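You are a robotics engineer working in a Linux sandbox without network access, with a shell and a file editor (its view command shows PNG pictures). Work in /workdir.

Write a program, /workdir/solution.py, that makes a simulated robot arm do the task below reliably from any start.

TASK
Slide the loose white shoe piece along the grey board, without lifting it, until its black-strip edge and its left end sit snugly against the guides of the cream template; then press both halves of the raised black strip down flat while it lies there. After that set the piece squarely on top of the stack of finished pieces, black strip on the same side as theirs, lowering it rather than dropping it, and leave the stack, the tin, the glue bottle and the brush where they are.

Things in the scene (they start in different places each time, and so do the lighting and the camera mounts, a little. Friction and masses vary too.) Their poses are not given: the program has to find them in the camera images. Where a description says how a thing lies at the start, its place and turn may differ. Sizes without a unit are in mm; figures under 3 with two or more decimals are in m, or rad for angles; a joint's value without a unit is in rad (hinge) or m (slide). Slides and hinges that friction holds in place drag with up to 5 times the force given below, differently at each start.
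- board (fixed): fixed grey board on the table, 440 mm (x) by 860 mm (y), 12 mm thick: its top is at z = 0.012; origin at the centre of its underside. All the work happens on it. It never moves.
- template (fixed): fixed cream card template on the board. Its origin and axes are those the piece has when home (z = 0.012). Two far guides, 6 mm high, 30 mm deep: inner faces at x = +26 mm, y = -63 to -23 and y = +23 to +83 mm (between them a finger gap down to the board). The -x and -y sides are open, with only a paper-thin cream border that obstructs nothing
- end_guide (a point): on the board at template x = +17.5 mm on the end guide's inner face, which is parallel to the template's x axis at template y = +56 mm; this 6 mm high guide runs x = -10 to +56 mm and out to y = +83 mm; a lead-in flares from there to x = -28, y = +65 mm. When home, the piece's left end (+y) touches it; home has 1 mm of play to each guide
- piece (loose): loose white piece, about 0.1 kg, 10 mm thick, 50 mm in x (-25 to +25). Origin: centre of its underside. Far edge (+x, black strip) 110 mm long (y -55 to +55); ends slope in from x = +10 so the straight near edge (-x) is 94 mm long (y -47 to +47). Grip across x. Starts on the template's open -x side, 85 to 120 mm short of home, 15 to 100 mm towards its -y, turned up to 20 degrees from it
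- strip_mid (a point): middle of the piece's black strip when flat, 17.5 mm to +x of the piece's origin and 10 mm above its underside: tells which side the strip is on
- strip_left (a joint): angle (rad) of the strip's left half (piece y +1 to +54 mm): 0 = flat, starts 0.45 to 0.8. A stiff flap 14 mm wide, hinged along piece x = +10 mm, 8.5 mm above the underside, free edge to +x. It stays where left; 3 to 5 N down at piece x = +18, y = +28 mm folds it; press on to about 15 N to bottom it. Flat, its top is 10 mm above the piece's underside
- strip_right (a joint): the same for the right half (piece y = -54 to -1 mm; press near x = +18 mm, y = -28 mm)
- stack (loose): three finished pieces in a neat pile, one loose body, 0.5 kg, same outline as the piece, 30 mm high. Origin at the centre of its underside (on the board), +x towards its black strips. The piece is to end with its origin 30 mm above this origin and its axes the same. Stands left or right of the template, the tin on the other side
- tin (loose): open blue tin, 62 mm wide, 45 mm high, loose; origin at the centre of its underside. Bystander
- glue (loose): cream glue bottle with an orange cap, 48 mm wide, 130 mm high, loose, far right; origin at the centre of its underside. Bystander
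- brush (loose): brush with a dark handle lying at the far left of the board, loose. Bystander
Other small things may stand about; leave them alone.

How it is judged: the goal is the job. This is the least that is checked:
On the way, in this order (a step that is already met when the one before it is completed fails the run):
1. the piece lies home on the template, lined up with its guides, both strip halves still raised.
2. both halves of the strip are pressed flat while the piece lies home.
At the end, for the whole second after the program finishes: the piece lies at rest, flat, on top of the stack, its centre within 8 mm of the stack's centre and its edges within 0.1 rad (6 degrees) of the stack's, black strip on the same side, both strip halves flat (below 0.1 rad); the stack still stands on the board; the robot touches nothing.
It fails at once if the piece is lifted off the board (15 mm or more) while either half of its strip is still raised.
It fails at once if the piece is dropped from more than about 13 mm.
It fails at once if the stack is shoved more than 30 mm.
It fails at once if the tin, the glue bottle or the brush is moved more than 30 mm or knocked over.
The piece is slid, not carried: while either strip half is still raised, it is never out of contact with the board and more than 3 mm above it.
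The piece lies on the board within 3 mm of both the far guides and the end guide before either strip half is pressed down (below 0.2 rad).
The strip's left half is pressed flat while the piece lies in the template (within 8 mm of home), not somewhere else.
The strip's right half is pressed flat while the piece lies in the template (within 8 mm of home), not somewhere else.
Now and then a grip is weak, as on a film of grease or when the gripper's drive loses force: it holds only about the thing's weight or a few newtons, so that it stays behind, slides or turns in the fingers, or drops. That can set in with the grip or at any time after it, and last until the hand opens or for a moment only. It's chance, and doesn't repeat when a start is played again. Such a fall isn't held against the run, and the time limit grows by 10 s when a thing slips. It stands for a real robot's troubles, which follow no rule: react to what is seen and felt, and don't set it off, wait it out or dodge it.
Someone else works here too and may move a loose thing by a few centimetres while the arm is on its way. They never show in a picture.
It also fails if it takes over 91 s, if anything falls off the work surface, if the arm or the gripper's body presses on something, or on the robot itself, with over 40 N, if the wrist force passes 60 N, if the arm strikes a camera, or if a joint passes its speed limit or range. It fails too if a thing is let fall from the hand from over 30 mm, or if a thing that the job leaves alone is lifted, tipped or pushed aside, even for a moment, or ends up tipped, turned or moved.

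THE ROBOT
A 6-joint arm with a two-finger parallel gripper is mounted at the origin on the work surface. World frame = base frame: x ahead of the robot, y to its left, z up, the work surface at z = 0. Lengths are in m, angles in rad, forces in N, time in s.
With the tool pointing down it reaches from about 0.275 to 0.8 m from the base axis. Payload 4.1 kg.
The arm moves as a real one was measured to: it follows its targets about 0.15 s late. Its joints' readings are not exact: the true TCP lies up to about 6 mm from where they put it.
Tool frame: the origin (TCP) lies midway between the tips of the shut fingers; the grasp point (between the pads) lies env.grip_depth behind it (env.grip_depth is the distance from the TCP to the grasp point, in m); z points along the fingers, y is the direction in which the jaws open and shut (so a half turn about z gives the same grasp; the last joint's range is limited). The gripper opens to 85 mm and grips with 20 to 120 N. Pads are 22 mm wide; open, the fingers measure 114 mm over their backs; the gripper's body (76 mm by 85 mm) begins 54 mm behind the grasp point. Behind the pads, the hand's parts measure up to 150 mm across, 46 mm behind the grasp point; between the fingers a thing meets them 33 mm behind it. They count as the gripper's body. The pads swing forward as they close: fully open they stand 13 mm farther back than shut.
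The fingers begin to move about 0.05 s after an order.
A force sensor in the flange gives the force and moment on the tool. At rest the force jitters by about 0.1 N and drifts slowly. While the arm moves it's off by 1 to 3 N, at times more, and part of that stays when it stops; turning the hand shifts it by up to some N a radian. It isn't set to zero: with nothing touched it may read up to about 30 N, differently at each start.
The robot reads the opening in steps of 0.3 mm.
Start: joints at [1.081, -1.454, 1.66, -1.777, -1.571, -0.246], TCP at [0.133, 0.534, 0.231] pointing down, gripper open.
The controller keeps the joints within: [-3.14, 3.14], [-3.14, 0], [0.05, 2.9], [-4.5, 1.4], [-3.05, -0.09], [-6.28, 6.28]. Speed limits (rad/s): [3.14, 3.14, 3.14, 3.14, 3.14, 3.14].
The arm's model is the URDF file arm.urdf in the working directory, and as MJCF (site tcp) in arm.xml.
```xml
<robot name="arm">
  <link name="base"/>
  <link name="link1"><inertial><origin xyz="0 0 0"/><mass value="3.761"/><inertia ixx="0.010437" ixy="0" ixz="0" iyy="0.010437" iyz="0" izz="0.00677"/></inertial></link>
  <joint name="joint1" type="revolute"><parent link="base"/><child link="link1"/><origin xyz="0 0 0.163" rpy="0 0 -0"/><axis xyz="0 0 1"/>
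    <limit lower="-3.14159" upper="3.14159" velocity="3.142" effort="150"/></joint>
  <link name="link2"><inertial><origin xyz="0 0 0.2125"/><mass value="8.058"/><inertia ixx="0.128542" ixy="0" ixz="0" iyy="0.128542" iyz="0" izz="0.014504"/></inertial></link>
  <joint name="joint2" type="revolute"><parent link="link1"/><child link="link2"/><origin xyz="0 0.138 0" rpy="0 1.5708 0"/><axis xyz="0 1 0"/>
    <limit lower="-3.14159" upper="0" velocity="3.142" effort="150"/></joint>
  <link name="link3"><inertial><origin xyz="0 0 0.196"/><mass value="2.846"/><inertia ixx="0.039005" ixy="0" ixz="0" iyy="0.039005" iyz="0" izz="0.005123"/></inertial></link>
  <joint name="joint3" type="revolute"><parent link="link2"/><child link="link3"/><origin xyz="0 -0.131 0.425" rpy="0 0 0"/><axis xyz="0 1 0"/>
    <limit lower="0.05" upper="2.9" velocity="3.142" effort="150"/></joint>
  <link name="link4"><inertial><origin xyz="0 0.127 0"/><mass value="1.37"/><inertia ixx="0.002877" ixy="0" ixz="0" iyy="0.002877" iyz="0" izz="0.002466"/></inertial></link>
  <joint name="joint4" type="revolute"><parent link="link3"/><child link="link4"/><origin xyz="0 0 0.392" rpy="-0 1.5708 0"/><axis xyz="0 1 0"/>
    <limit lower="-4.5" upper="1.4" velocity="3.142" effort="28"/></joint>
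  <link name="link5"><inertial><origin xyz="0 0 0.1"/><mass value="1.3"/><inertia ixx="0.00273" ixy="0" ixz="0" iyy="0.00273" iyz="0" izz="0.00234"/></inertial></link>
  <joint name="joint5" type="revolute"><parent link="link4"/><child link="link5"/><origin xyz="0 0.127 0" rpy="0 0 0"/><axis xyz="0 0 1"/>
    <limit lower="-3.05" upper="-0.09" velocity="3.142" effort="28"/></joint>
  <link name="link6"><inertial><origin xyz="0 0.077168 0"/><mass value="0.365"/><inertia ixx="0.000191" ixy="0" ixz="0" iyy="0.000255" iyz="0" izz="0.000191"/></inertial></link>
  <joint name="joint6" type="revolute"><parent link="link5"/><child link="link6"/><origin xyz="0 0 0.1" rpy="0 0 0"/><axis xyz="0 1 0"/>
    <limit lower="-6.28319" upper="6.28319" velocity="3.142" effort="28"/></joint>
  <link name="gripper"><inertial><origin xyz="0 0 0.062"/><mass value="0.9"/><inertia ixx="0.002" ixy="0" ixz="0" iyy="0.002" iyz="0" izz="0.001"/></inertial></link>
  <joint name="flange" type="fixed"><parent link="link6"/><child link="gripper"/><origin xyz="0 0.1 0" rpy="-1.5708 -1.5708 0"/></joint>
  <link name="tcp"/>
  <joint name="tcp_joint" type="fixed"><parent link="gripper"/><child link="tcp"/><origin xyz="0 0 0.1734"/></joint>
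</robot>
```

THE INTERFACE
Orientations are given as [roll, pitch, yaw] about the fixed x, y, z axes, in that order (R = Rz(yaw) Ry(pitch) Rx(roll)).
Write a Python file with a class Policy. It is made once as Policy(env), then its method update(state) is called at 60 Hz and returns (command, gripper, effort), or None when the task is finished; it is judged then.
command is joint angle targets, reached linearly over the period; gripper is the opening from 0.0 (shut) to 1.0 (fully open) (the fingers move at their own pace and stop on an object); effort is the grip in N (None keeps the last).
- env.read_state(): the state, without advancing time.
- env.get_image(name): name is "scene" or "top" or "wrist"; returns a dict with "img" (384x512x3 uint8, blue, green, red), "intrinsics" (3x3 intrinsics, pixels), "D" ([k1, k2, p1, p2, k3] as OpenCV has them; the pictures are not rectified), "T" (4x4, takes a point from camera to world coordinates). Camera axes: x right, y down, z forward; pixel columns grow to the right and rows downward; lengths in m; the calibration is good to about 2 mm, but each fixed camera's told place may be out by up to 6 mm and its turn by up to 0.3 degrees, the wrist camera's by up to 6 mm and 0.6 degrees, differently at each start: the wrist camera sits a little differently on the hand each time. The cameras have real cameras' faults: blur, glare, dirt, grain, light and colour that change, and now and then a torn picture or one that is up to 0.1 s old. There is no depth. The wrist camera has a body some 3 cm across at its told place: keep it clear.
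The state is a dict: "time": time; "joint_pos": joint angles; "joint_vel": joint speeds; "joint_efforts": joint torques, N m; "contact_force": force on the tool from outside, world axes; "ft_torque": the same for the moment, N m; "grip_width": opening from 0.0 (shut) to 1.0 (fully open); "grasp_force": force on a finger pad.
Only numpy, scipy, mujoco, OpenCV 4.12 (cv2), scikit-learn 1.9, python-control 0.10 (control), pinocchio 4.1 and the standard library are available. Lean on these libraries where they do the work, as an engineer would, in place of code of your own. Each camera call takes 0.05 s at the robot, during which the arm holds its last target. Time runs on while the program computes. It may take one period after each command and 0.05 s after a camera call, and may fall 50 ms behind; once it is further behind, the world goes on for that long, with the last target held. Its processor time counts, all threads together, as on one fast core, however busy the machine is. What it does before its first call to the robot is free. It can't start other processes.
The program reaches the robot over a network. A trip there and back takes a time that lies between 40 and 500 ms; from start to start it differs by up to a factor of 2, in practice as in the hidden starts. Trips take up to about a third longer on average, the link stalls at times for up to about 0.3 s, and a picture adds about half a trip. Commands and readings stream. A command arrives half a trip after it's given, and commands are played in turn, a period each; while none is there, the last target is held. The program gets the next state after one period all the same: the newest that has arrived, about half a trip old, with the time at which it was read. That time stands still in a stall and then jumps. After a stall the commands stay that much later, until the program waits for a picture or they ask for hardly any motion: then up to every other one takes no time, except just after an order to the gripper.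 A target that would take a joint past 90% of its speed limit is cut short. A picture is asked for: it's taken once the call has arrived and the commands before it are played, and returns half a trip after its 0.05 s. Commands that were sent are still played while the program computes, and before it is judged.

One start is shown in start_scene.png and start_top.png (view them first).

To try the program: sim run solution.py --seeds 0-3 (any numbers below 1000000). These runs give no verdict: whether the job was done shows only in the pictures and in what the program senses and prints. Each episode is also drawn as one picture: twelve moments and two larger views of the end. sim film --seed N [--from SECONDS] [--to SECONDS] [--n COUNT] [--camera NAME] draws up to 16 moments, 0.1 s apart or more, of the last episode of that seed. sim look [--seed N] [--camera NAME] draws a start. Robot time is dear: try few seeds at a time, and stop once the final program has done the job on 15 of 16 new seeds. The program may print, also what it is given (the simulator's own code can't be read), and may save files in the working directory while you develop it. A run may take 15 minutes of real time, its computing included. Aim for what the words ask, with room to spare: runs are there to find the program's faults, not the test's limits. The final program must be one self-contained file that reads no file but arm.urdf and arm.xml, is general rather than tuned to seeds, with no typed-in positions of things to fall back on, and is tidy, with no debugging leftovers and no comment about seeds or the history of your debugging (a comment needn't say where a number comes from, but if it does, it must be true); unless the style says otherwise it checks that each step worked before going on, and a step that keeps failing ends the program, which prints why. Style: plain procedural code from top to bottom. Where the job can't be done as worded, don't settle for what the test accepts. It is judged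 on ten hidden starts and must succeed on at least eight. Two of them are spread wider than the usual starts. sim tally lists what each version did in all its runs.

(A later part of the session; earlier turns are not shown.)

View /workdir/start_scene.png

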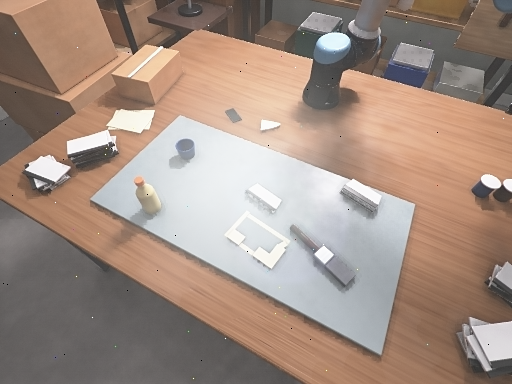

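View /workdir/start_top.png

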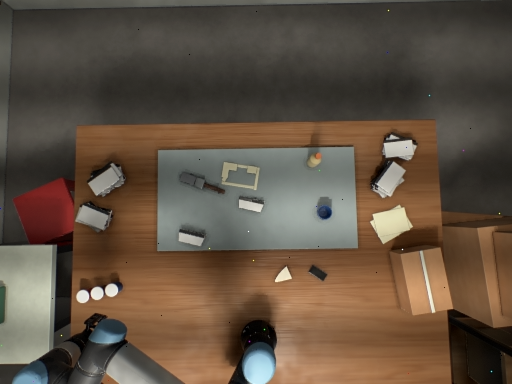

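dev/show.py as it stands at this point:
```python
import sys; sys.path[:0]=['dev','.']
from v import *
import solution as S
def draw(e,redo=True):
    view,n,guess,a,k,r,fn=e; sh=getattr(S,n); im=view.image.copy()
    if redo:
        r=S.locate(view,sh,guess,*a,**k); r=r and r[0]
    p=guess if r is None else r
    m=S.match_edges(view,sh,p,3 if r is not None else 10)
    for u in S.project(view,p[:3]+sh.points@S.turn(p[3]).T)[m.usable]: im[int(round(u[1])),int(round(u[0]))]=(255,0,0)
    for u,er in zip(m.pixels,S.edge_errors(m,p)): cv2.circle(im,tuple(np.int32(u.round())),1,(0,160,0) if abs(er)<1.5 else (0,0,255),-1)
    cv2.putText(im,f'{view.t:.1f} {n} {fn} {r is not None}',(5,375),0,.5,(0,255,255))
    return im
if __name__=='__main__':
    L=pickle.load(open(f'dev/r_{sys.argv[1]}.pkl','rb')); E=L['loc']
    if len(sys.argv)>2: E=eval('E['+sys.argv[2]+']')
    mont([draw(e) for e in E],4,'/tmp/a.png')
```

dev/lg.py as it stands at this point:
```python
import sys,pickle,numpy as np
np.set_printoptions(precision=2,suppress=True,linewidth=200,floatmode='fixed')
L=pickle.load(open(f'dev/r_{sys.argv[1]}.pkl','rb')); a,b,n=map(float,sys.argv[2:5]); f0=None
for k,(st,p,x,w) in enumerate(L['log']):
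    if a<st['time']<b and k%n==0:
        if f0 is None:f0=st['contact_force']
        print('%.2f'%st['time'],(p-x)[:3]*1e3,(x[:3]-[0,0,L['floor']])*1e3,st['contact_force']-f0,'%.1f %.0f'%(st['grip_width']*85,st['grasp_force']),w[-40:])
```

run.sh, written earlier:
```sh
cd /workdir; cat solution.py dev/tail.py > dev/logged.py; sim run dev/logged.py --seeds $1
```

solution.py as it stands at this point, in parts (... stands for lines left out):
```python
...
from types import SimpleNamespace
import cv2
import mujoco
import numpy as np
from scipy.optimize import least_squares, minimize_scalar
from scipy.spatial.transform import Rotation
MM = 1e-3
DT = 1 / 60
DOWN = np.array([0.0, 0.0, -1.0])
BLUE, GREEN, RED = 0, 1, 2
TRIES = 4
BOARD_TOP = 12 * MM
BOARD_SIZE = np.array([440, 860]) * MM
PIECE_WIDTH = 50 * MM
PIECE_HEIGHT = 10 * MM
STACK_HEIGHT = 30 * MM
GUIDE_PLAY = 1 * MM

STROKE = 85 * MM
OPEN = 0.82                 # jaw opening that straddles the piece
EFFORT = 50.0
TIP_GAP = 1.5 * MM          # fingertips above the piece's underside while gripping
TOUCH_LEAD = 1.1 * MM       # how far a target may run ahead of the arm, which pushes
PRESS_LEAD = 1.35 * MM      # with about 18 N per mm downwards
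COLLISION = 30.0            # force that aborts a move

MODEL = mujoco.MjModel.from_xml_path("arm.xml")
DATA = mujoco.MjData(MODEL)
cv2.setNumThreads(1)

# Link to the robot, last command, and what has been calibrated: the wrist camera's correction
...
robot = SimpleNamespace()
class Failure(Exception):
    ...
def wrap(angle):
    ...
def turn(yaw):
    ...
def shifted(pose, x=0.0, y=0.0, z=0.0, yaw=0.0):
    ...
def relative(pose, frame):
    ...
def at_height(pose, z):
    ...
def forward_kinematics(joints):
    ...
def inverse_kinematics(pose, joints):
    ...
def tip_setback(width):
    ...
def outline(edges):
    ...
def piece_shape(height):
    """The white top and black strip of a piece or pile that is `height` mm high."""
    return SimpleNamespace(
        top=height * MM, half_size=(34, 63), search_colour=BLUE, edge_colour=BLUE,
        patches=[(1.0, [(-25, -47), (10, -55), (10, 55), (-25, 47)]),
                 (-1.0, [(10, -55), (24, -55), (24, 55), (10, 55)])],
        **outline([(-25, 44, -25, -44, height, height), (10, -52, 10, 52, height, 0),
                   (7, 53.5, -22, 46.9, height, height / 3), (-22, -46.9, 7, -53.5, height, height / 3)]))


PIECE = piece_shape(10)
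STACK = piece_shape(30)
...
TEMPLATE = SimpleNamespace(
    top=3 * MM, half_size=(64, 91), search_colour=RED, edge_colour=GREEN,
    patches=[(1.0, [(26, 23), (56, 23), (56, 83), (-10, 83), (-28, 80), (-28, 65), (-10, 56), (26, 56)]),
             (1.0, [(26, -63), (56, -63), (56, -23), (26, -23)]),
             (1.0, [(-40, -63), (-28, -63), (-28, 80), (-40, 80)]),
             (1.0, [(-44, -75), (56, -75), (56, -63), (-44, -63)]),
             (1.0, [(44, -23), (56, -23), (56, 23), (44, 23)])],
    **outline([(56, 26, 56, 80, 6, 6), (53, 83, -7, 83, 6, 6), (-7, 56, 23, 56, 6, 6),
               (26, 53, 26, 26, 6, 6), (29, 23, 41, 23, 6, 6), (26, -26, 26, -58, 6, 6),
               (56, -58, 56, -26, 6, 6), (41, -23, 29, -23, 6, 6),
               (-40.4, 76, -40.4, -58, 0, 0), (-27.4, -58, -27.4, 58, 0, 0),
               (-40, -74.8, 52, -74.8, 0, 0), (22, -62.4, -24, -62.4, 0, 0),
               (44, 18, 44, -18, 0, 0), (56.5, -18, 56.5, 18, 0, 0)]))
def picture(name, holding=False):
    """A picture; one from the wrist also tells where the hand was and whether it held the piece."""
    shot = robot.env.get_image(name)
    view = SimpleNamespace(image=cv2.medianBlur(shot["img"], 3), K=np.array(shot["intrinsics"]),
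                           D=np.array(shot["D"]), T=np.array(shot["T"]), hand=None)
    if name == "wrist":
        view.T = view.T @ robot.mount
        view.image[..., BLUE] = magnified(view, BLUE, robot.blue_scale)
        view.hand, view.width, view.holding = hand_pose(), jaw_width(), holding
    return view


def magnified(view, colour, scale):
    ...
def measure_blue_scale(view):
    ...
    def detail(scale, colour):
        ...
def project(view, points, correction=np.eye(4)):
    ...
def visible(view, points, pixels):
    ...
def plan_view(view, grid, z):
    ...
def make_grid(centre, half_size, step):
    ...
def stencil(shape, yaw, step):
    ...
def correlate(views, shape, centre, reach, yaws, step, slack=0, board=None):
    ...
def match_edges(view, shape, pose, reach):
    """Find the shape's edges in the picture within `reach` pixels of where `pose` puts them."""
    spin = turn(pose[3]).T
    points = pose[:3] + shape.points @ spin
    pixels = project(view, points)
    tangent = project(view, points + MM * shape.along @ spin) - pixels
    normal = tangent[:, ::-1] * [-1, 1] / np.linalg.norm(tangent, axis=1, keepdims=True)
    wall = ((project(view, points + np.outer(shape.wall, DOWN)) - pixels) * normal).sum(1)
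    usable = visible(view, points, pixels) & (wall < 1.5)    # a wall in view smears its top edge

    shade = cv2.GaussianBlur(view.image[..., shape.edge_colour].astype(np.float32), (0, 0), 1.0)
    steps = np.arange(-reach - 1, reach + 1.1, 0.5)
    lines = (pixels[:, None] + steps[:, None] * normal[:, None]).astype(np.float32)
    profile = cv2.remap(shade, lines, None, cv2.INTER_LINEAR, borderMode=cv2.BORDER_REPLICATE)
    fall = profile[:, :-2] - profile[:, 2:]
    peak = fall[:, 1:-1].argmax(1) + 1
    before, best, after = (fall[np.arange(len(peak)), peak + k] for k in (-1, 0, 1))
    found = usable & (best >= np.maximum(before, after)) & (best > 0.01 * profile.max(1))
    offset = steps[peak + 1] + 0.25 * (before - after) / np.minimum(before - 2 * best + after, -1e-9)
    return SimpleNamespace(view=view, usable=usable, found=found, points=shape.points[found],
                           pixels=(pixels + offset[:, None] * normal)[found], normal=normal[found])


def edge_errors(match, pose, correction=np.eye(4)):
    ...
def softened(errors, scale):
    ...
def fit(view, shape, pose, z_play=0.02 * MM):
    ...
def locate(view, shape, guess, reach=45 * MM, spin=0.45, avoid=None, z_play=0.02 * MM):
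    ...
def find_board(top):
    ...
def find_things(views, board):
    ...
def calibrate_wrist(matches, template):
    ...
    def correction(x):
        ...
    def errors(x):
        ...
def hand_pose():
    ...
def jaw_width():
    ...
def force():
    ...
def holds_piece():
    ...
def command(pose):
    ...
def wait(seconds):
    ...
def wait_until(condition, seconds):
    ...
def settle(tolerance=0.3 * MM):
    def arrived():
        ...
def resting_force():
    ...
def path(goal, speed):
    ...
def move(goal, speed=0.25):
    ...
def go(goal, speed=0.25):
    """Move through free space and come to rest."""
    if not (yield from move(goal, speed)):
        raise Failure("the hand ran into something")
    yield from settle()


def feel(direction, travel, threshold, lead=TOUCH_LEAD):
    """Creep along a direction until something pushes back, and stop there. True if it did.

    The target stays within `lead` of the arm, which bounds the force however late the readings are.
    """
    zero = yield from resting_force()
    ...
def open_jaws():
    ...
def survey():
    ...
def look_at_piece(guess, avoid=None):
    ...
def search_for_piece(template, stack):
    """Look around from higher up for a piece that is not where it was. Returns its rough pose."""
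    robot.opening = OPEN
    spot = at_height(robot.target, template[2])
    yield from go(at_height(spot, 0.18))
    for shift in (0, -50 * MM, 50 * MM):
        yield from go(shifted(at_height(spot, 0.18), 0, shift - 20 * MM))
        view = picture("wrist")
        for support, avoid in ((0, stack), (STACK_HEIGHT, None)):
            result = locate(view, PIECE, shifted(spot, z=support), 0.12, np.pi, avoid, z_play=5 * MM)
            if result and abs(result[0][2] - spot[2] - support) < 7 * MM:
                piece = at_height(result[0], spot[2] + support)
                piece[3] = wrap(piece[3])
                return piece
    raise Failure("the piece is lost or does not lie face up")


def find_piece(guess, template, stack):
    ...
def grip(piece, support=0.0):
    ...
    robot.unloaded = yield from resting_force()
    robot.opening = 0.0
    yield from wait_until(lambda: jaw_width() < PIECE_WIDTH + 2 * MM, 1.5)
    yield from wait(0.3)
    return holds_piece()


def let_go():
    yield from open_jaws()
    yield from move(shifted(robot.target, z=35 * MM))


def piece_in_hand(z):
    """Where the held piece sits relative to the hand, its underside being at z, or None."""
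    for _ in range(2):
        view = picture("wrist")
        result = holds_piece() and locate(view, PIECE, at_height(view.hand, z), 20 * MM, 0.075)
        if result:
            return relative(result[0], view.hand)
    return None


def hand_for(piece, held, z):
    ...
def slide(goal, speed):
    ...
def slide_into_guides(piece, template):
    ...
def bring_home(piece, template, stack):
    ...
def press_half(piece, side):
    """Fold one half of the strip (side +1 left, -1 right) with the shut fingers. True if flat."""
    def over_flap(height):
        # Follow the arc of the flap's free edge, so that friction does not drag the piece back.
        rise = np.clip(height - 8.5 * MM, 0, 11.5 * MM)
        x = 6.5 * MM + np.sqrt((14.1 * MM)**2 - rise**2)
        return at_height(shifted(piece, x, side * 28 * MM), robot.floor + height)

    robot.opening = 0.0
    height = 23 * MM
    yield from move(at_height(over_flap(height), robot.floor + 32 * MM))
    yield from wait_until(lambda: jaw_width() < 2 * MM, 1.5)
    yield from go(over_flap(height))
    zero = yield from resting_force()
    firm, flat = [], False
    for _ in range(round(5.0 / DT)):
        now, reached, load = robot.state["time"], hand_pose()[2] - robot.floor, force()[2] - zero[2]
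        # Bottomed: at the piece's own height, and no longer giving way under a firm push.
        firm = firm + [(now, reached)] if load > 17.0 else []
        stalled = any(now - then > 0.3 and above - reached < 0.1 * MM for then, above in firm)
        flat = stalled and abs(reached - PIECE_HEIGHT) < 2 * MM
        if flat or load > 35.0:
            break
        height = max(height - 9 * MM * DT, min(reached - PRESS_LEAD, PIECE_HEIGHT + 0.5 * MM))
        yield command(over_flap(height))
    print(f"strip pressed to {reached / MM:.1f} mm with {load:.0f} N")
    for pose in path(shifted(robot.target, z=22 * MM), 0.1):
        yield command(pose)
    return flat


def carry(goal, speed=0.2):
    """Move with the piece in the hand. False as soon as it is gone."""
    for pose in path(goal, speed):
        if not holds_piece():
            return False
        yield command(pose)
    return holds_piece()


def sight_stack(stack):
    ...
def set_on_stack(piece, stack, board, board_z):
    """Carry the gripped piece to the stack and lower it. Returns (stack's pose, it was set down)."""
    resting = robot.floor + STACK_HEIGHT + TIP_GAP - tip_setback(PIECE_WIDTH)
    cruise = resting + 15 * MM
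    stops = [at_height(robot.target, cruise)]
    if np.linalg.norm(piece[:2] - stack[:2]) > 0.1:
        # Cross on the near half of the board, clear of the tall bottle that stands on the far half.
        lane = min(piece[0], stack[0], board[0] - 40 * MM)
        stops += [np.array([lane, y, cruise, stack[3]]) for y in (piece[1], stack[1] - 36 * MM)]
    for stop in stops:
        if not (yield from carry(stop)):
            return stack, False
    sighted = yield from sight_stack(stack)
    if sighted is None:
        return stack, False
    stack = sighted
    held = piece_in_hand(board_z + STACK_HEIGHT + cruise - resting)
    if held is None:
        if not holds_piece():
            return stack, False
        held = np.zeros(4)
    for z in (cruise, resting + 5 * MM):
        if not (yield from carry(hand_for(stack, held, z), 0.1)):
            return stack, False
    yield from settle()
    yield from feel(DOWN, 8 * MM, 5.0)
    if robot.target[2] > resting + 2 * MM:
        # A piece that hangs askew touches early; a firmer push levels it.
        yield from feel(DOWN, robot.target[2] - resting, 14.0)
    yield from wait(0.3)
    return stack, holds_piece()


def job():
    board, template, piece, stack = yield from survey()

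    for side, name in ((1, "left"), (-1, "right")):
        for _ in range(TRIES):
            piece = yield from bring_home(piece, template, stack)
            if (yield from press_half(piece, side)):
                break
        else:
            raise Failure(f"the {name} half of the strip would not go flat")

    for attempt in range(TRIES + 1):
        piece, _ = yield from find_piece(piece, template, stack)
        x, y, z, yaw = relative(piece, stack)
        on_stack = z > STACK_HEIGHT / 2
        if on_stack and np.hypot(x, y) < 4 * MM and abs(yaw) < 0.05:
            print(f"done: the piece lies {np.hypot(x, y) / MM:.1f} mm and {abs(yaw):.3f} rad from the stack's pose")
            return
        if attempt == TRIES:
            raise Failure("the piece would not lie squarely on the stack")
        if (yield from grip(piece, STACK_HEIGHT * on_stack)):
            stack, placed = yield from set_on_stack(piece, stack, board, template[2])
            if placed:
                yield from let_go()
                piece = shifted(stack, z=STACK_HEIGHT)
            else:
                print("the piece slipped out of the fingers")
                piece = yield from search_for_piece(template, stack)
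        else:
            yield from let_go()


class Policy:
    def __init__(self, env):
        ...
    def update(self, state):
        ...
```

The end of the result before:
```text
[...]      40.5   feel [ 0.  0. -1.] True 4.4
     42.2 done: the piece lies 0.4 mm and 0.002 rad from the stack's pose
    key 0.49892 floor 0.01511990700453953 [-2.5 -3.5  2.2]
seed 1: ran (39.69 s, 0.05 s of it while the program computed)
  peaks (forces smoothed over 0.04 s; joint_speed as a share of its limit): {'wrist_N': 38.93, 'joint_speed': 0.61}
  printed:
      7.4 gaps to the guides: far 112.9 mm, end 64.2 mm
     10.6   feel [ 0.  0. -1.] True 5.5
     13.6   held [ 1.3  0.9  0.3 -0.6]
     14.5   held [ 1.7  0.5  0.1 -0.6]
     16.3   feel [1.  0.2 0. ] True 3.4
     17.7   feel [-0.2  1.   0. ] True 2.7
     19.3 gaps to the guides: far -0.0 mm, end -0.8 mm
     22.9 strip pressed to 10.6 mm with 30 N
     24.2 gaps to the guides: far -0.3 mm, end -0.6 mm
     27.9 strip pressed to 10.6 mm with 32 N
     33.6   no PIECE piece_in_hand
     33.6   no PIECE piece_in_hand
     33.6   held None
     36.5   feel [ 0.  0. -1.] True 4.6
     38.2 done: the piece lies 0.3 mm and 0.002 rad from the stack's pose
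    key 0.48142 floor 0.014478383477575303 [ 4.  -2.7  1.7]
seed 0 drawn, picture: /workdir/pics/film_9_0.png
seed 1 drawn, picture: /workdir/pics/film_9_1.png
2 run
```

```bash
cd /workdir; python dev/show.py 0.49892 8:; cp /tmp/a.png /tmp/b.png;  python dev/show.py 0.48142 8:; python dev/lg.py 0.48142 12.5 17 6;python dev/lg.py 0.48142 21 23.2 5; python dev/lg.py 0.48142 29 38 10
```

View /tmp/b.png

View /workdir/pics/film_9_0.png

```text
12.57 [13.85 16.00 -0.23] [474.07  28.65  -1.05] [0.00 0.00 0.00] 48.0 51 bring_home/slide_into_guides/slide
12.66 [16.68 19.20 -0.25] [478.63  33.73  -1.01] [-0.26 -0.48  0.37] 48.0 51 bring_home/slide_into_guides/slide
12.77 [17.37 20.04 -0.28] [485.37  41.21  -0.96] [-0.82 -1.15  0.26] 48.0 51 bring_home/slide_into_guides/slide
12.88 [16.75 19.42 -0.32] [493.03  49.70  -0.89] [ 0.37 -0.78  0.18] 48.0 51 bring_home/slide_into_guides/slide
12.97 [15.67 18.25 -0.36] [500.36  57.86  -0.83] [ 0.94 -0.92  1.68] 48.0 51 bring_home/slide_into_guides/slide
13.07 [13.70 16.08 -0.38] [507.46  65.78  -0.77] [0.05 0.09 1.28] 48.0 51 bring_home/slide_into_guides/slide
13.18 [11.04 13.10 -0.41] [513.93  73.01  -0.72] [-0.10 -0.12  2.30] 48.0 51 bring_home/slide_into_guides/slide
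13.28 [ 8.00  9.67 -0.41] [519.40  79.16  -0.67] [1.16 0.12 2.19] 48.0 51 bring_home/slide_into_guides/slide
13.38 [ 4.91  6.20 -0.48] [523.67  83.96  -0.57] [ 0.62 -0.53  3.29] 48.0 51 bring_home/slide_into_guides/slide
13.47 [ 2.45  3.46 -0.47] [526.43  87.04  -0.54] [ 0.60 -0.47  3.58] 48.0 51 bring_home/slide_into_guides/slide
13.57 [ 0.59  1.33 -0.46] [528.29  89.17  -0.52] [ 0.25 -0.81  2.44] 48.0 51 lide_into_guides/slide/settle/wait_until
13.81 [ 0.14  0.30 -0.48] [529.26  90.28  -0.49] [ 0.68 -0.48  1.27] 48.0 51 bring_home/slide_into_guides/slide
13.91 [ 3.63  0.75 -0.45] [529.31  90.34  -0.48] [ 0.41 -0.38  1.32] 48.0 51 bring_home/slide_into_guides/slide
14.02 [ 9.70  1.52 -0.41] [529.97  90.54  -0.49] [-0.24  0.32  1.41] 48.0 51 bring_home/slide_into_guides/slide
14.11 [14.58  2.19 -0.39] [532.58  90.95  -0.47] [-0.43  0.14  1.91] 48.0 51 bring_home/slide_into_guides/slide
14.21 [14.46  2.17 -0.34] [538.03  91.73  -0.49] [0.18 0.74 1.08] 48.0 51 bring_home/slide_into_guides/slide
14.32 [ 8.96  1.40 -0.37] [545.30  92.77  -0.43] [-0.64  0.63  0.84] 48.0 51 bring_home/slide_into_guides/slide
14.41 [ 3.91  0.68 -0.47] [550.38  93.49  -0.32] [-0.48  1.06  2.36] 48.0 51 lide_into_guides/slide/settle/wait_until
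14.51 [ 0.98  0.27 -0.48] [553.31  93.91  -0.30] [-0.41  0.99  1.93] 48.0 51 bring_home/slide_into_guides/slide
14.77 [ 0.18  1.05 -0.48] [554.61  94.12  -0.28] [-0.29  0.96  2.16] 48.0 51 bring_home/slide_into_guides/slide
14.87 [ 1.04  2.92 -0.45] [554.69  94.15  -0.26] [-0.30  0.34  1.52] 48.0 51 bring_home/slide_into_guides/slide
14.97 [ 0.87  2.67 -0.43] [555.09  94.85  -0.27] [ 0.27 -0.54  1.09] 48.0 51 lide_into_guides/slide/settle/wait_until
15.07 [ 0.13  1.18 -0.44] [555.83  96.34  -0.25] [ 0.99 -0.69  0.41] 48.0 51 bring_home/slide_into_guides/wait
15.18 [-0.24  0.45 -0.46] [556.20  97.07  -0.24] [ 0.65 -1.27  0.70] 48.0 51 bring_home/slide_into_guides/wait
15.28 [-0.33  0.23 -0.45] [556.30  97.30  -0.24] [ 0.38 -0.90  0.16] 48.0 51 lide_into_guides/feel/feel/resting_force
15.38 [-0.29  0.17 -0.46] [556.33  97.37  -0.23] [ 0.62 -1.24  0.24] 48.0 51 bring_home/slide_into_guides/feel/feel
15.47 [ 0.20  0.24 -0.45] [556.33  97.39  -0.24] [ 0.72 -1.19  0.30] 48.0 51 bring_home/slide_into_guides/feel/feel
15.53 [ 0.66  0.33 -0.46] [556.37  97.39  -0.23] [ 0.13 -0.88  0.51] 48.0 51 bring_home/slide_into_guides/feel/feel
15.68 [ 0.76  0.27 -0.46] [556.76  97.54  -0.23] [-0.47 -0.40  0.91] 48.0 51 bring_home/slide_into_guides/feel/feel
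15.78 [ 0.94  0.28 -0.46] [557.07  97.62  -0.23] [-0.58  0.05  0.54] 48.0 51 bring_home/slide_into_guides/feel/feel
15.87 [ 1.05  0.29 -0.47] [557.45  97.69  -0.23] [-1.03 -0.23  0.79] 48.0 51 bring_home/slide_into_guides/feel/feel
15.97 [ 1.06  0.29 -0.46] [557.92  97.78  -0.23] [-1.21  0.21  1.03] 48.0 51 bring_home/slide_into_guides/feel/feel
16.07 [ 1.06  0.29 -0.46] [558.40  97.86  -0.23] [-1.48 -0.08  1.20] 48.0 51 bring_home/slide_into_guides/feel/feel
16.17 [ 1.06  0.29 -0.47] [558.89  97.95  -0.22] [-1.02 -0.01  1.54] 48.0 51 bring_home/slide_into_guides/feel/feel
16.27 [ 1.06  0.32 -0.46] [559.28  98.00  -0.23] [-5.75 -0.76  5.57] 48.0 52 bring_home/slide_into_guides/feel/feel
16.37 [-0.31  0.06 -0.44] [559.40  98.03  -0.26] [-11.98  -2.12  10.33] 48.0 53 bring_home/slide_into_guides/wait
16.48 [-0.33  0.07 -0.44] [559.42  98.02  -0.25] [-12.47  -2.32   9.99] 48.0 53 bring_home/slide_into_guides/wait
16.57 [-0.23  0.15 -0.47] [559.32  97.94  -0.23] [-6.07 -1.69  5.15] 48.0 52 bring_home/slide_into_guides/wait
16.67 [-0.19  0.15 -0.47] [559.28  97.94  -0.23] [-4.71 -1.38  4.16] 48.0 52 lide_into_guides/feel/feel/resting_force
16.77 [-0.22  0.40 -0.47] [559.27  97.94  -0.23] [-4.19 -1.41  3.99] 48.0 52 bring_home/slide_into_guides/feel/feel
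16.87 [-0.31  0.88 -0.47] [559.27  97.94  -0.23] [-4.01 -1.46  4.02] 48.0 52 bring_home/slide_into_guides/feel/feel
16.98 [-0.38  1.25 -0.48] [559.25  98.07  -0.22] [-3.88 -3.15  3.52] 48.0 52 bring_home/slide_into_guides/feel/feel
21.04 [-0.00 -0.00 -1.96] [568.56 130.72  22.26] [0.00 0.00 0.00] 0.0 0 press_half
21.12 [ 0.59  0.10 -2.03] [568.56 130.72  21.58] [ 0.26 -0.06 -0.38] 0.0 0 press_half
21.20 [ 1.44  0.26 -2.14] [568.56 130.72  20.94] [ 1.00  0.28 -1.07] 0.0 0 press_half
21.27 [ 2.03  0.36 -2.26] [568.71 130.75  20.31] [ 0.42  0.88 -0.94] 0.0 0 press_half
21.38 [ 1.97  0.37 -2.17] [569.40 130.86  19.47] [-2.33 -0.06  3.43] -0.0 2 press_half
21.46 [ 1.76  0.35 -2.40] [570.16 130.98  18.95] [-4.17  0.62  6.37] -0.0 3 press_half
21.53 [ 1.62  0.32 -2.53] [570.78 131.10  18.33] [-3.89  0.66  6.29] -0.0 3 press_half
21.62 [ 1.35  0.28 -2.48] [571.47 131.22  17.53] [-3.84 -0.01  5.72] -0.0 3 press_half
21.70 [ 1.22  0.25 -2.54] [571.96 131.31  16.84] [-4.12  0.18  6.08] -0.0 3 press_half
21.78 [ 1.05  0.22 -2.54] [572.43 131.40  16.09] [-3.26  0.68  5.69] -0.0 3 press_half
21.88 [ 0.85  0.18 -2.47] [572.89 131.48  15.27] [-3.72  0.51  6.09] -0.0 3 press_half
21.96 [ 0.73  0.16 -2.45] [573.23 131.54  14.50] [-4.61  0.27  5.55] -0.0 3 press_half
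22.04 [ 0.62  0.14 -2.45] [573.51 131.59  13.75] [-4.32  0.20  5.59] -0.0 3 press_half
22.12 [ 0.54  0.13 -2.51] [573.71 131.63  13.06] [-4.56  0.36  5.78] -0.0 3 press_half
22.20 [ 0.35  0.09 -1.81] [573.91 131.66  12.31] [-5.16 -0.22  6.40] -0.0 4 press_half
22.28 [ 0.28  0.08 -1.35] [574.02 131.69  11.57] [-6.07 -0.53  8.09] -0.0 4 press_half
22.38 [ 0.34  0.09 -1.35] [574.02 131.68  11.05] [-8.01 -0.72  9.96] -0.0 5 press_half
22.46 [ 0.27  0.10 -1.35] [574.09 131.68  10.89] [-11.57  -1.03  16.47] -0.0 9 press_half
22.54 [ 0.19  0.09 -1.35] [574.18 131.69  10.79] [-15.00  -0.89  22.70] -0.0 11 press_half
22.61 [ 0.15  0.08 -1.35] [574.23 131.70  10.74] [-16.68  -1.08  25.42] -0.0 13 press_half
22.69 [ 0.13  0.07 -1.35] [574.25 131.71  10.70] [-17.96  -1.35  27.60] -0.0 14 press_half
22.78 [ 0.11  0.07 -1.35] [574.27 131.71  10.67] [-18.84  -1.35  28.89] 0.0 15 press_half
22.87 [ 0.10  0.07 -1.35] [574.28 131.71  10.65] [-19.19  -1.37  29.62] 0.0 15 press_half
22.96 [ 0.09  0.07 -1.10] [574.29 131.71  10.63] [-19.68  -1.24  30.23] 0.0 15 press_half
23.04 [0.08 0.08 1.84] [574.30 131.70  10.64] [-19.80  -1.28  30.34] 0.0 15 press_half
23.12 [0.12 0.08 8.12] [574.26 131.70  10.71] [-17.23  -1.27  26.51] 0.0 13 press_half
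29.26 [-0.13  0.55 -0.00] [562.74  82.84  41.82] [0.00 0.00 0.00] 69.7 0 grip/move
29.43 [-2.57 14.00  0.00] [562.62  83.37  41.82] [-0.18 -0.74  0.31] 69.7 0 grip/move
29.59 [-1.48  7.89 -0.12] [560.92  92.76  41.81] [-0.15 -1.00  0.00] 69.7 0 grip/move
29.75 [-0.24  1.22 -4.05] [559.68  99.43  41.78] [-1.31 -1.23  0.44] 69.7 0 grip/move
29.93 [ -0.10   0.11 -12.30] [559.54 100.54  39.34] [-1.02 -0.94  1.21] 69.7 0 grip/move
30.08 [ -0.05   0.01 -18.22] [559.48 100.64  31.55] [-1.24 -0.93  1.47] 69.7 0 grip/move
30.26 [ -0.07   0.00 -15.72] [559.51 100.65  18.37] [-0.95 -0.25  0.85] 69.7 0 grip/move
30.43 [-0.02  0.00 -7.95] [559.46 100.65   6.64] [ 0.70 -0.28  0.46] 69.7 0 grip/move
30.58 [ 0.08 -0.00 -1.76] [559.36 100.65   0.32] [-0.69 -0.55  0.67] 69.7 0 grip/settle/wait_until
30.76 [ 0.03  0.00 -0.17] [559.41 100.65  -1.28] [-0.92 -0.12  0.44] 69.7 0 grip/resting_force
30.92 [ 0.01  0.00 -0.02] [559.43 100.65  -1.42] [-0.74 -0.37  0.81] 69.7 0 grip/wait_until
31.08 [ 0.00  0.00 -0.00] [559.43 100.65  -1.44] [-0.82 -0.11  0.63] 53.0 0 grip/wait_until
31.24 [ 0.47  0.10 -0.26] [558.97 100.55  -1.18] [-13.49  -2.13  14.94] 48.2 49 grip/wait
31.43 [ 0.47  0.11 -0.11] [558.97 100.54  -1.18] [-13.34  -2.03  14.91] 48.2 49 set_on_stack/carry
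31.58 [ 0.50  0.11 16.22] [558.93 100.54  -1.11] [-11.19  -2.08   9.78] 48.2 50 set_on_stack/carry
31.75 [ 0.53  0.01 33.53] [558.91 100.64   6.90] [-1.16 -0.96 -1.91] 48.2 52 set_on_stack/carry
31.92 [-1.16  0.01 13.85] [559.58 100.64  29.71] [-0.22 -0.29 -1.04] 48.2 52 set_on_stack/carry
32.08 [-22.05   0.04   1.85] [559.03 100.61  41.71] [-1.02 -1.04 -1.11] 48.2 52 set_on_stack/carry
32.25 [-32.95   0.06   0.27] [546.24 100.59  43.29] [-0.52 -1.36 -0.40] 48.2 52 set_on_stack/carry
32.42 [-11.31   0.86   0.03] [522.72 100.66  43.53] [-2.65 -0.50 -0.16] 48.2 52 set_on_stack/carry
32.58 [-1.68 16.97 -0.02] [513.10 100.98  43.58] [-1.74 -2.23 -0.88] 48.2 52 set_on_stack/carry
32.76 [-0.16 45.77  0.06] [511.58 110.57  43.50] [-2.75 -2.74  0.39] 48.2 52 set_on_stack/carry
32.92 [-0.26 62.10  0.09] [511.67 138.24  43.47] [-0.88 -2.30  0.21] 48.2 52 set_on_stack/carry
33.08 [-0.43 48.86  0.01] [511.85 179.88  43.55] [-1.97 -2.50 -0.29] 48.2 52 set_on_stack/carry
33.25 [-0.22 19.17  0.04] [511.64 215.60  43.52] [-1.31 -1.25  1.04] 48.2 52 set_on_stack/carry
33.42 [0.05 2.84 0.08] [511.37 231.93  43.48] [-2.05 -1.04 -0.80] 48.2 52 set_on_stack/sight_stack/carry
33.59 [0.08 0.33 0.09] [511.34 234.44  43.46] [-2.67 -1.67 -0.44] 48.2 52 t_on_stack/sight_stack/settle/wait_until
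34.20 [-0.12  4.85  0.08] [511.36 234.77  43.48] [-2.44 -2.08 -0.65] 48.2 52 set_on_stack/carry
34.37 [-0.62 18.77  0.09] [511.26 237.18  43.47] [-2.17 -3.32 -0.07] 48.2 52 set_on_stack/carry
34.53 [-0.69 18.29  0.05] [510.91 249.21  43.50] [-1.57 -1.52 -0.09] 48.2 52 set_on_stack/carry
34.70 [-0.18  5.37 -0.85] [510.37 262.91  43.49] [-2.03 -1.98 -0.53] 48.2 52 set_on_stack/carry
34.88 [ 0.00  0.61 -7.98] [510.19 267.67  42.98] [-0.80 -1.98 -0.20] 48.2 52 set_on_stack/carry
35.02 [ 0.01  0.08 -4.74] [510.18 268.19  38.30] [-2.31 -2.30  0.05] 48.2 52 set_on_stack/settle/wait_until
35.20 [ 0.13  0.04 -0.51] [510.07 268.24  34.06] [-1.87 -1.21  0.38] 48.2 52 set_on_stack/settle/wait_until
35.38 [ 0.06  0.02 -0.14] [510.13 268.25  33.53] [-1.82 -1.30  0.43] 48.2 52 set_on_stack/feel/feel
35.52 [ 0.06  0.01 -0.88] [510.14 268.27  33.44] [-1.91 -1.37  0.54] 48.2 52 set_on_stack/feel/feel
35.71 [ 0.06  0.01 -1.05] [510.14 268.27  32.77] [-2.06 -1.63  0.62] 48.2 52 set_on_stack/feel/feel
35.87 [ 0.06  0.02 -1.10] [510.14 268.26  32.02] [-2.30 -0.99  0.62] 48.2 52 set_on_stack/feel/feel
36.02 [ 0.06  0.02 -1.10] [510.13 268.26  31.25] [-2.19 -1.44  0.78] 48.2 52 set_on_stack/feel/feel
36.20 [ 0.06  0.02 -1.10] [510.13 268.26  30.44] [-2.53 -1.38  0.39] 48.2 52 set_on_stack/feel/feel
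36.36 [ 0.06  0.01 -1.10] [510.13 268.27  29.68] [-2.19 -1.37  0.56] 48.2 52 set_on_stack/feel/feel
36.53 [-0.04 -0.02 -1.10] [510.24 268.30  29.00] [-2.95 -1.82  5.21] 48.2 52 set_on_stack/feel/feel
36.71 [-0.35 -0.12  0.00] [510.54 268.39  28.97] [-2.21 -1.96  7.16] 48.2 52 set_on_stack/wait
36.88 [-0.14 -0.04 -0.08] [510.34 268.32  29.06] [-1.58 -1.88  2.13] 48.2 52 let_go/open_jaws/wait_until
37.03 [-0.00  0.00 -0.00] [510.20 268.27  28.97] [-1.75 -2.39  1.03] 56.5 0 let_go/open_jaws/wait_until
37.20 [-0.00 -0.00  4.03] [510.20 268.28  28.97] [-1.60 -2.35  0.84] 69.7 0 let_go/move
37.38 [ 0.19  0.07 27.03] [510.01 268.21  31.03] [-2.11 -0.64 -1.08] 69.7 0 let_go/move
37.53 [-0.01 -0.54 16.20] [510.21 268.27  48.02] [-1.64 -1.56  0.73] 69.7 0 find_piece/look_at_piece/go/move
37.70 [ -0.18 -14.43   8.53] [510.44 268.03  61.84] [-1.78 -0.85  0.48] 69.7 0 find_piece/look_at_piece/go/move
37.86 [ 0.04 -9.80  4.57] [510.23 260.07  67.25] [-1.90 -1.06  0.05] 69.7 0 piece/look_at_piece/go/settle/wait_until
```

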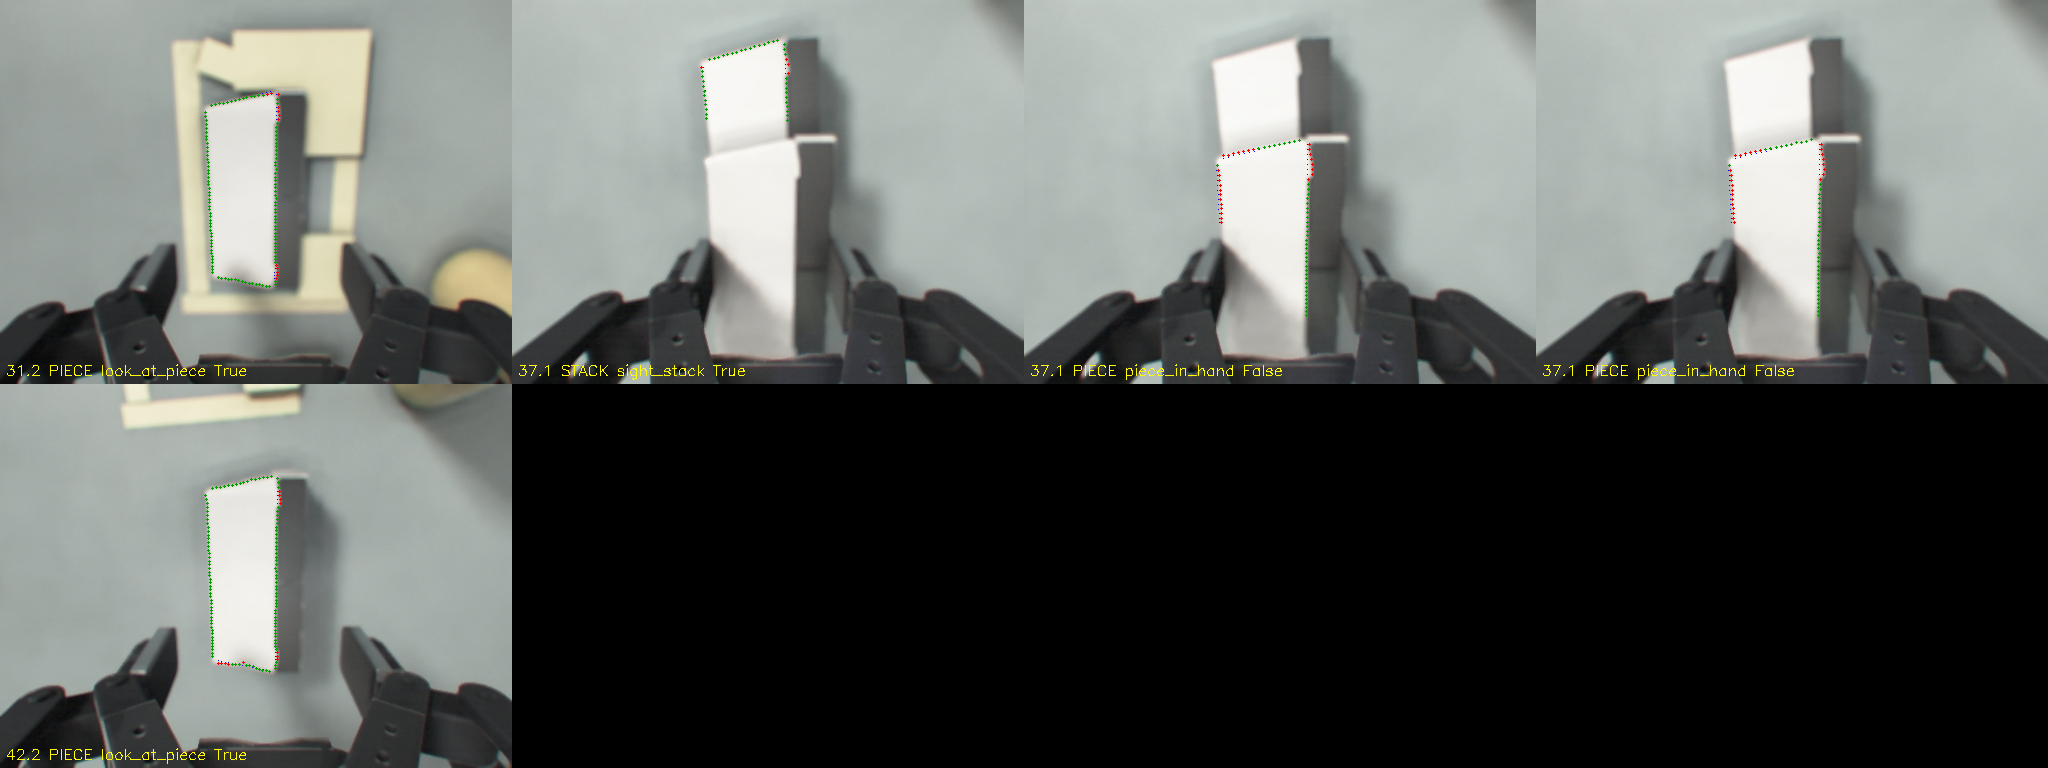

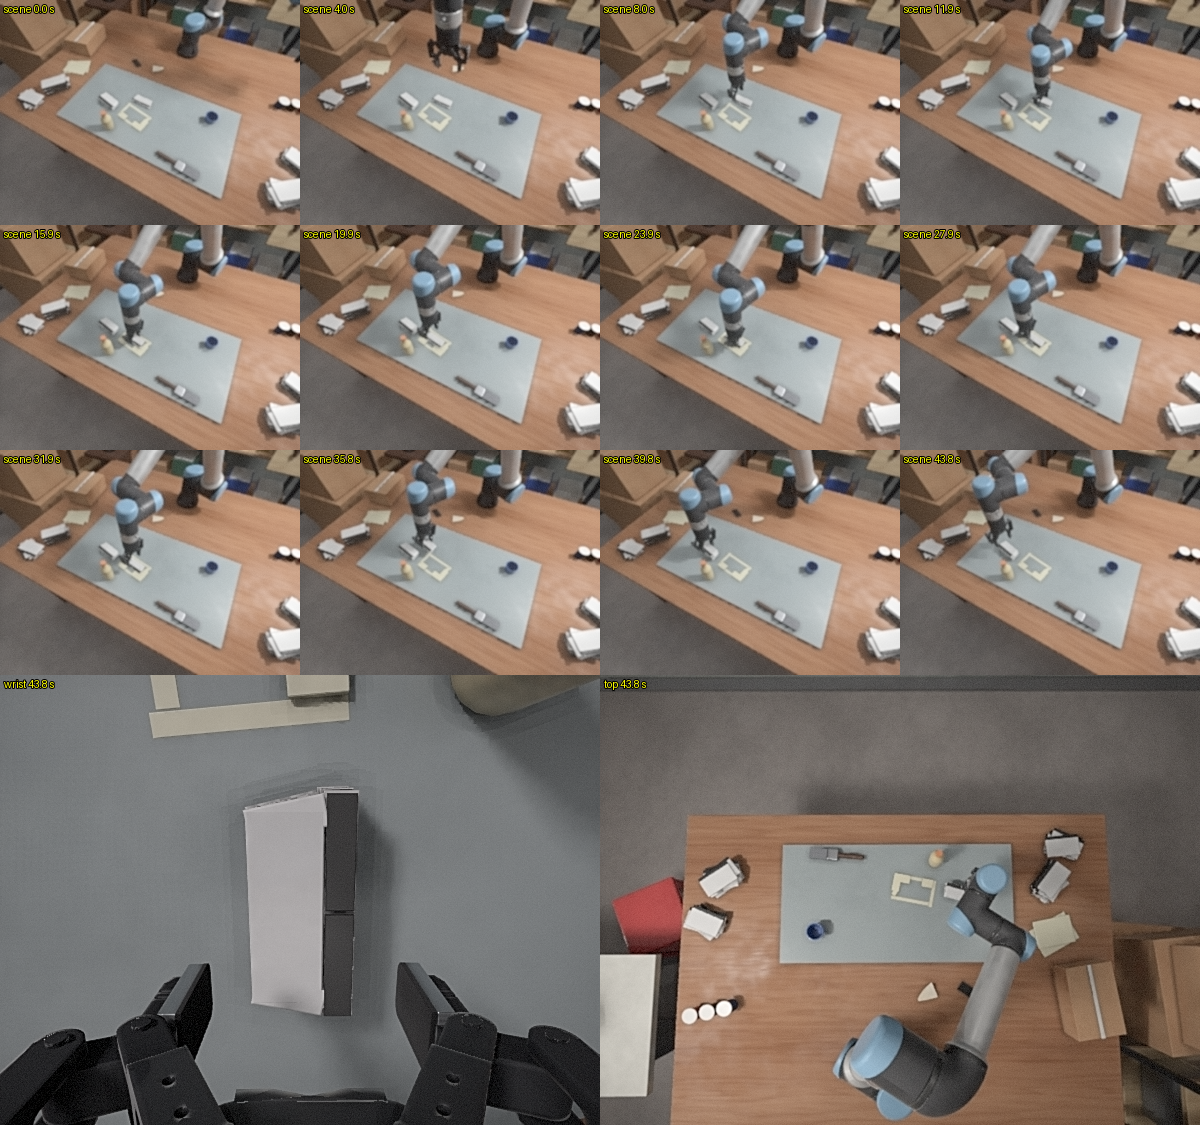

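```bash
cd /workdir; python - <<'E'
s=open('solution.py').read()
def rep(a,b):
    global s
    assert s.count(a)==1,a
    s=s.replace(a,b)
def between(a,b,t):
    global s
    i=s.index(a); j=s.index(b,i); s=s[:i]+t+s[j:]
rep("(10, -52, 10, 52, height, 0),","(10, -37, 10, 37, height, 0),\n                   (11, -51, 11, -43, height, 0), (11, 43, 11, 51, height, 0),")
rep("0.01 * profile","0.015 * profile")
rep('''    shot = robot.env.get_image(name)
''','''    shot = robot.env.get_image(name)
    robot.state = robot.env.read_state()
''')
rep('''TOUCH_LEAD = 1.1 * MM       # how far a target may run ahead of the arm, which pushes
PRESS_LEAD = 1.35 * MM      # with about 18 N per mm downwards
''','''LEAD = 1.1 * MM             # how far a target runs ahead of the arm in contact, at about 20 N per mm
''')
s=s.replace("TOUCH_LEAD","LEAD")
between("    firm, flat = [], False",'    print(f"strip pressed','''    firm, flat, lead, enough = [], False, 0.8 * MM, 15.0
    for _ in range(round(6.0 / DT)):
        now, reached, load = robot.state["time"], hand_pose()[2] - robot.floor, force()[2] - zero[2]
        if reached > PIECE_HEIGHT + 2.5 * MM:
            enough = np.clip(load + 7.0, 15.0, 26.0)
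        elif load < enough + 2.0:
            lead = min(lead + 0.4 * MM * DT, 2 * LEAD)
        # Bottomed: at the piece's own height, not giving way to clearly more than it took to fold.
        firm = firm + [(now, reached)] if load > enough else []
        stalled = any(now - then > 0.3 and above - reached < 0.1 * MM for then, above in firm)
        flat = stalled and abs(reached - PIECE_HEIGHT) < 2 * MM
        if flat or load > 35.0:
            break
        height = max(height - 9 * MM * DT, min(reached - lead, PIECE_HEIGHT + 0.5 * MM))
        yield command(over_flap(height))
''')
between("def grip(","def let_go",'''def grip(piece, on_stack=False):
    """Grip the piece across its middle, low down. True if it is held."""
    spot = shifted(piece, -0.8 * MM)    # closing then draws the piece off a guide, not into it
    yield from move(at_height(spot, robot.target[2]))
    if on_stack:
        ground = robot.floor + STACK_HEIGHT
    else:
        setback = tip_setback(jaw_width())
        expected = BOARD_TOP if robot.floor is None else robot.floor
        if not (yield from move(at_height(spot, expected - setback + 8 * MM), 0.06)):
            return False
        yield from settle(0.5 * MM)
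        if not (yield from feel(DOWN, 16 * MM, 6.0)):
            raise Failure("the fingers did not find the board")
        ground = robot.target[2] + setback
        if robot.floor is None or abs(ground - robot.floor) < 3 * MM:
            robot.floor = ground
    if not (yield from move(at_height(spot, ground + TIP_GAP - tip_setback(PIECE_WIDTH)), 0.06)):
        return False
    yield from settle()
    robot.unloaded = yield from resting_force()
    # The tips swing down as they close, so close slowly and give up if they land on something.
    for robot.opening in np.linspace(OPEN, PIECE_WIDTH / STROKE, 36):
        if force()[2] - robot.unloaded[2] > 15.0:
            return False
        yield command(robot.target)
    robot.opening = 0.0
    yield from wait_until(lambda: robot.state["grasp_force"] > EFFORT / 2, 1.0)
    yield from wait(0.2)
    return holds_piece()


''')
rep("grip(piece, STACK_HEIGHT * on_stack)","grip(piece, on_stack)")
rep('''        result = holds_piece() and locate(view, PIECE, at_height(view.hand, z), 20 * MM, 0.075)
''','''        guess = at_height(view.hand, z)
        result = holds_piece() and (fit(view, PIECE, guess) or locate(view, PIECE, guess, 20 * MM, 0.075))
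''')
rep("def carry(goal, speed=0.2)","def carry(goal, speed=0.14)")
rep("stops = [at_height(robot.target, cruise)]","stops = [at_height(shifted(robot.target, -6 * MM, -6 * MM), cruise)]")
rep("(cruise, resting + 5 * MM)","(cruise, resting + 8 * MM)")
rep("feel(DOWN, 8 * MM, 5.0)","feel(DOWN, 11 * MM, 5.0)")
rep('''    spot = at_height(robot.target, template[2])
    yield from go(at_height(spot, 0.18))
    for shift in (0, -50 * MM, 50 * MM):
        yield from go(shifted(at_height(spot, 0.18), 0, shift - 20 * MM))
''','''    spot = at_height(hand_pose(), template[2])
    spot[3] = robot.target[3]
    yield from move(at_height(robot.target, 0.18))
    for shift in (-35 * MM, -110 * MM, 40 * MM):
        yield from go(shifted(at_height(spot, 0.18), 0, shift))
''')
rep("spot[2] - support) < 7 * MM","spot[2] - support) < (5 if support else 10) * MM")
open('solution.py','w').write(s)
E
sh dev/run.sh 2-7
```

```text
seed 2: ran (48.64 s, 0.4 s of it while the program computed)
  peaks (forces smoothed over 0.04 s; joint_speed as a share of its limit): {'wrist_N': 23.79, 'joint_speed': 0.62}
  printed:
      7.9 gaps to the guides: far 116.4 mm, end 38.1 mm
     11.1   feel [ 0.  0. -1.] True 4.7
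     14.5   held [ 0.5  0.3 -1.  -2.9]
     15.5   held [ 0.4  0.5 -1.2 -2.5]
     16.9   feel [ 1.  -0.2  0. ] True 2.0
     18.3   feel [0.2 1.  0. ] True 2.4
     20.3 gaps to the guides: far 0.3 mm, end -0.2 mm
     24.2 strip pressed to 11.0 mm with 17 N
     25.8 gaps to the guides: far -0.1 mm, end -0.3 mm
     29.7 strip pressed to 10.9 mm with 17 N
     34.9   feel [ 0.  0. -1.] True 7.1
     41.5   held [  0.1   0.7  -0.8 -12.9]
     45.2   feel [ 0.  0. -1.] True 8.6
     47.2 done: the piece lies 0.5 mm and 0.008 rad from the stack's pose
    key 0.49285 floor 0.016255282936429562 [-0.7 -2.9  1.1]
seed 3: ran (49.0 s, 0.33 s of it while the program computed)
  peaks (forces smoothed over 0.04 s; joint_speed as a share of its limit): {'wrist_N': 28.27, 'joint_speed': 0.58}
  printed:
      8.6 gaps to the guides: far 130.1 mm, end 63.6 mm
     12.1   feel [ 0.  0. -1.] True 5.5
     16.1   held [ 0.9 -0.1  1.1 10.2]
     17.2   held [0.9 0.5 0.9 8.1]
     18.6   feel [1. 0. 0.] True 1.8
     20.0   feel [-0.  1.  0.] True 2.6
     22.0 gaps to the guides: far 0.8 mm, end -0.5 mm
     25.6 strip pressed to 11.0 mm with 19 N
     27.2 gaps to the guides: far -0.1 mm, end -0.3 mm
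     30.8 strip pressed to 11.0 mm with 23 N
     36.0   feel [ 0.  0. -1.] True 7.0
     43.7   no STACK sight_stack
     44.1   no STACK sight_stack
     45.2   no STACK sight_stack
     46.5   no STACK sight_stack
     47.6   no STACK sight_stack
     47.6 stopped: the stack is not where it was
    key 0.50587 floor 0.015559653889602572 [-0.9  0.4  3.5]
seed 4: ran (46.15 s, 0.33 s of it while the program computed)
  peaks (forces smoothed over 0.04 s; joint_speed as a share of its limit): {'wrist_N': 26.25, 'joint_speed': 0.5}
  printed:
      7.9 gaps to the guides: far 111.7 mm, end 68.2 mm
     11.0   feel [ 0.  0. -1.] True 5.2
     14.6   held [-0.3  0.1 -2.5  3.7]
     15.7   held [-0.4  0.4 -2.7  4.4]
     17.0   feel [ 1.  -0.2  0. ] True 1.8
     18.3   feel [0.2 1.  0. ] True 2.7
     20.2 gaps to the guides: far 0.1 mm, end -0.6 mm
     23.7 strip pressed to 11.2 mm with 18 N
     25.3 gaps to the guides: far -0.2 mm, end -0.4 mm
     28.9 strip pressed to 11.0 mm with 21 N
     33.7   feel [ 0.  0. -1.] True 7.0
     39.7   held [-0.3  0.9 -2.2 -5.6]
     42.9   feel [ 0.  0. -1.] True 7.1
     44.7 done: the piece lies 1.3 mm and 0.005 rad from the stack's pose
    key 0.48247 floor 0.01582095824651892 [-1.1  1.5  0.4]
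seed 5: ran (44.35 s, 0.38 s of it while the program computed)
  peaks (forces smoothed over 0.04 s; joint_speed as a share of its limit): {'wrist_N': 26.02, 'joint_speed': 0.64}
  printed:
      7.9 gaps to the guides: far 135.9 mm, end 67.7 mm
     11.1   feel [ 0.  0. -1.] True 5.5
     14.7   held [ 0.8  0.2 -1.5  4.3]
     15.7   held [ 0.7  0.6 -1.7  2. ]
     17.0   feel [ 1.  -0.1  0. ] True 2.1
     18.4   feel [0.1 1.  0. ] True 2.7
     20.2 gaps to the guides: far -0.0 mm, end -0.5 mm
     23.6 strip pressed to 11.1 mm with 19 N
     25.1 gaps to the guides: far -0.2 mm, end -0.4 mm
     28.6 strip pressed to 11.0 mm with 21 N
     33.2   feel [ 0.  0. -1.] True 7.0
     39.5   no STACK sight_stack
     39.9   no STACK sight_stack
     40.8   no STACK sight_stack
     42.0   no STACK sight_stack
     43.0   no STACK sight_stack
     43.0 stopped: the stack is not where it was
    key 0.49137 floor 0.015543510622109326 [-1.4  3.9  1.8]
seed 6: ran (45.28 s, 0.36 s of it while the program computed)
  peaks (forces smoothed over 0.04 s; joint_speed as a share of its limit): {'wrist_N': 24.62, 'joint_speed': 0.64}
  printed:
      7.7 gaps to the guides: far 92.6 mm, end 46.5 mm
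     10.8   feel [ 0.  0. -1.] True 5.0
     14.2   held [0.1 0.1 1.8 0.6]
     15.4   held [0.2 0.4 1.6 1.3]
     16.7   feel [ 1.  -0.1  0. ] True 1.8
     18.1   feel [0.1 1.  0. ] True 2.3
     19.9 gaps to the guides: far -0.0 mm, end -0.5 mm
     23.5 strip pressed to 10.7 mm with 20 N
     25.0 gaps to the guides: far -0.2 mm, end -0.2 mm
     28.5 strip pressed to 10.7 mm with 20 N
     33.3   feel [ 0.  0. -1.] True 7.3
     40.2   no STACK sight_stack
     40.6   no STACK sight_stack
     41.6   no STACK sight_stack
     42.8   no STACK sight_stack
     43.9   no STACK sight_stack
     43.9 stopped: the stack is not where it was
    key 0.51854 floor 0.015697492758425226 [-2.2 -0.6  4.2]
seed 7: ran (43.78 s, 0.35 s of it while the program computed)
  peaks (forces smoothed over 0.04 s; joint_speed as a share of its limit): {'wrist_N': 25.57, 'joint_speed': 0.69}
  printed:
      7.8 gaps to the guides: far 122.9 mm, end 26.2 mm
     10.9   feel [ 0.  0. -1.] True 5.3
     14.5   held [ 0.  -0.   0.4 10. ]
     15.5   held [-0.1  0.2  0.1  9.9]
     16.7   feel [ 1.  -0.1  0. ] True 1.4
     18.1   feel [0.1 1.  0. ] True 2.5
     20.0 gaps to the guides: far 0.8 mm, end -0.7 mm
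     23.6 strip pressed to 10.9 mm with 20 N
     25.1 gaps to the guides: far 0.0 mm, end -0.4 mm
     28.5 strip pressed to 10.9 mm with 20 N
     33.3   feel [ 0.  0. -1.] True 7.1
     38.8   no STACK sight_stack
     39.3   no STACK sight_stack
     40.2   no STACK sight_stack
     41.4   no STACK sight_stack
     42.4   no STACK sight_stack
     42.4 stopped: the stack is not where it was
    key 0.47821 floor 0.015608826219437218 [ 1.4 -1.1  2.4]
seed 2 drawn, picture: /workdir/pics/film_15_2.png
seed 3 drawn, picture: /workdir/pics/film_15_3.png
seed 4 drawn, picture: /workdir/pics/film_15_4.png
seed 5 drawn, picture: /workdir/pics/film_15_5.png
seed 6 drawn, picture: /workdir/pics/film_15_6.png
seed 7 drawn, picture: /workdir/pics/film_15_7.png
6 run
```

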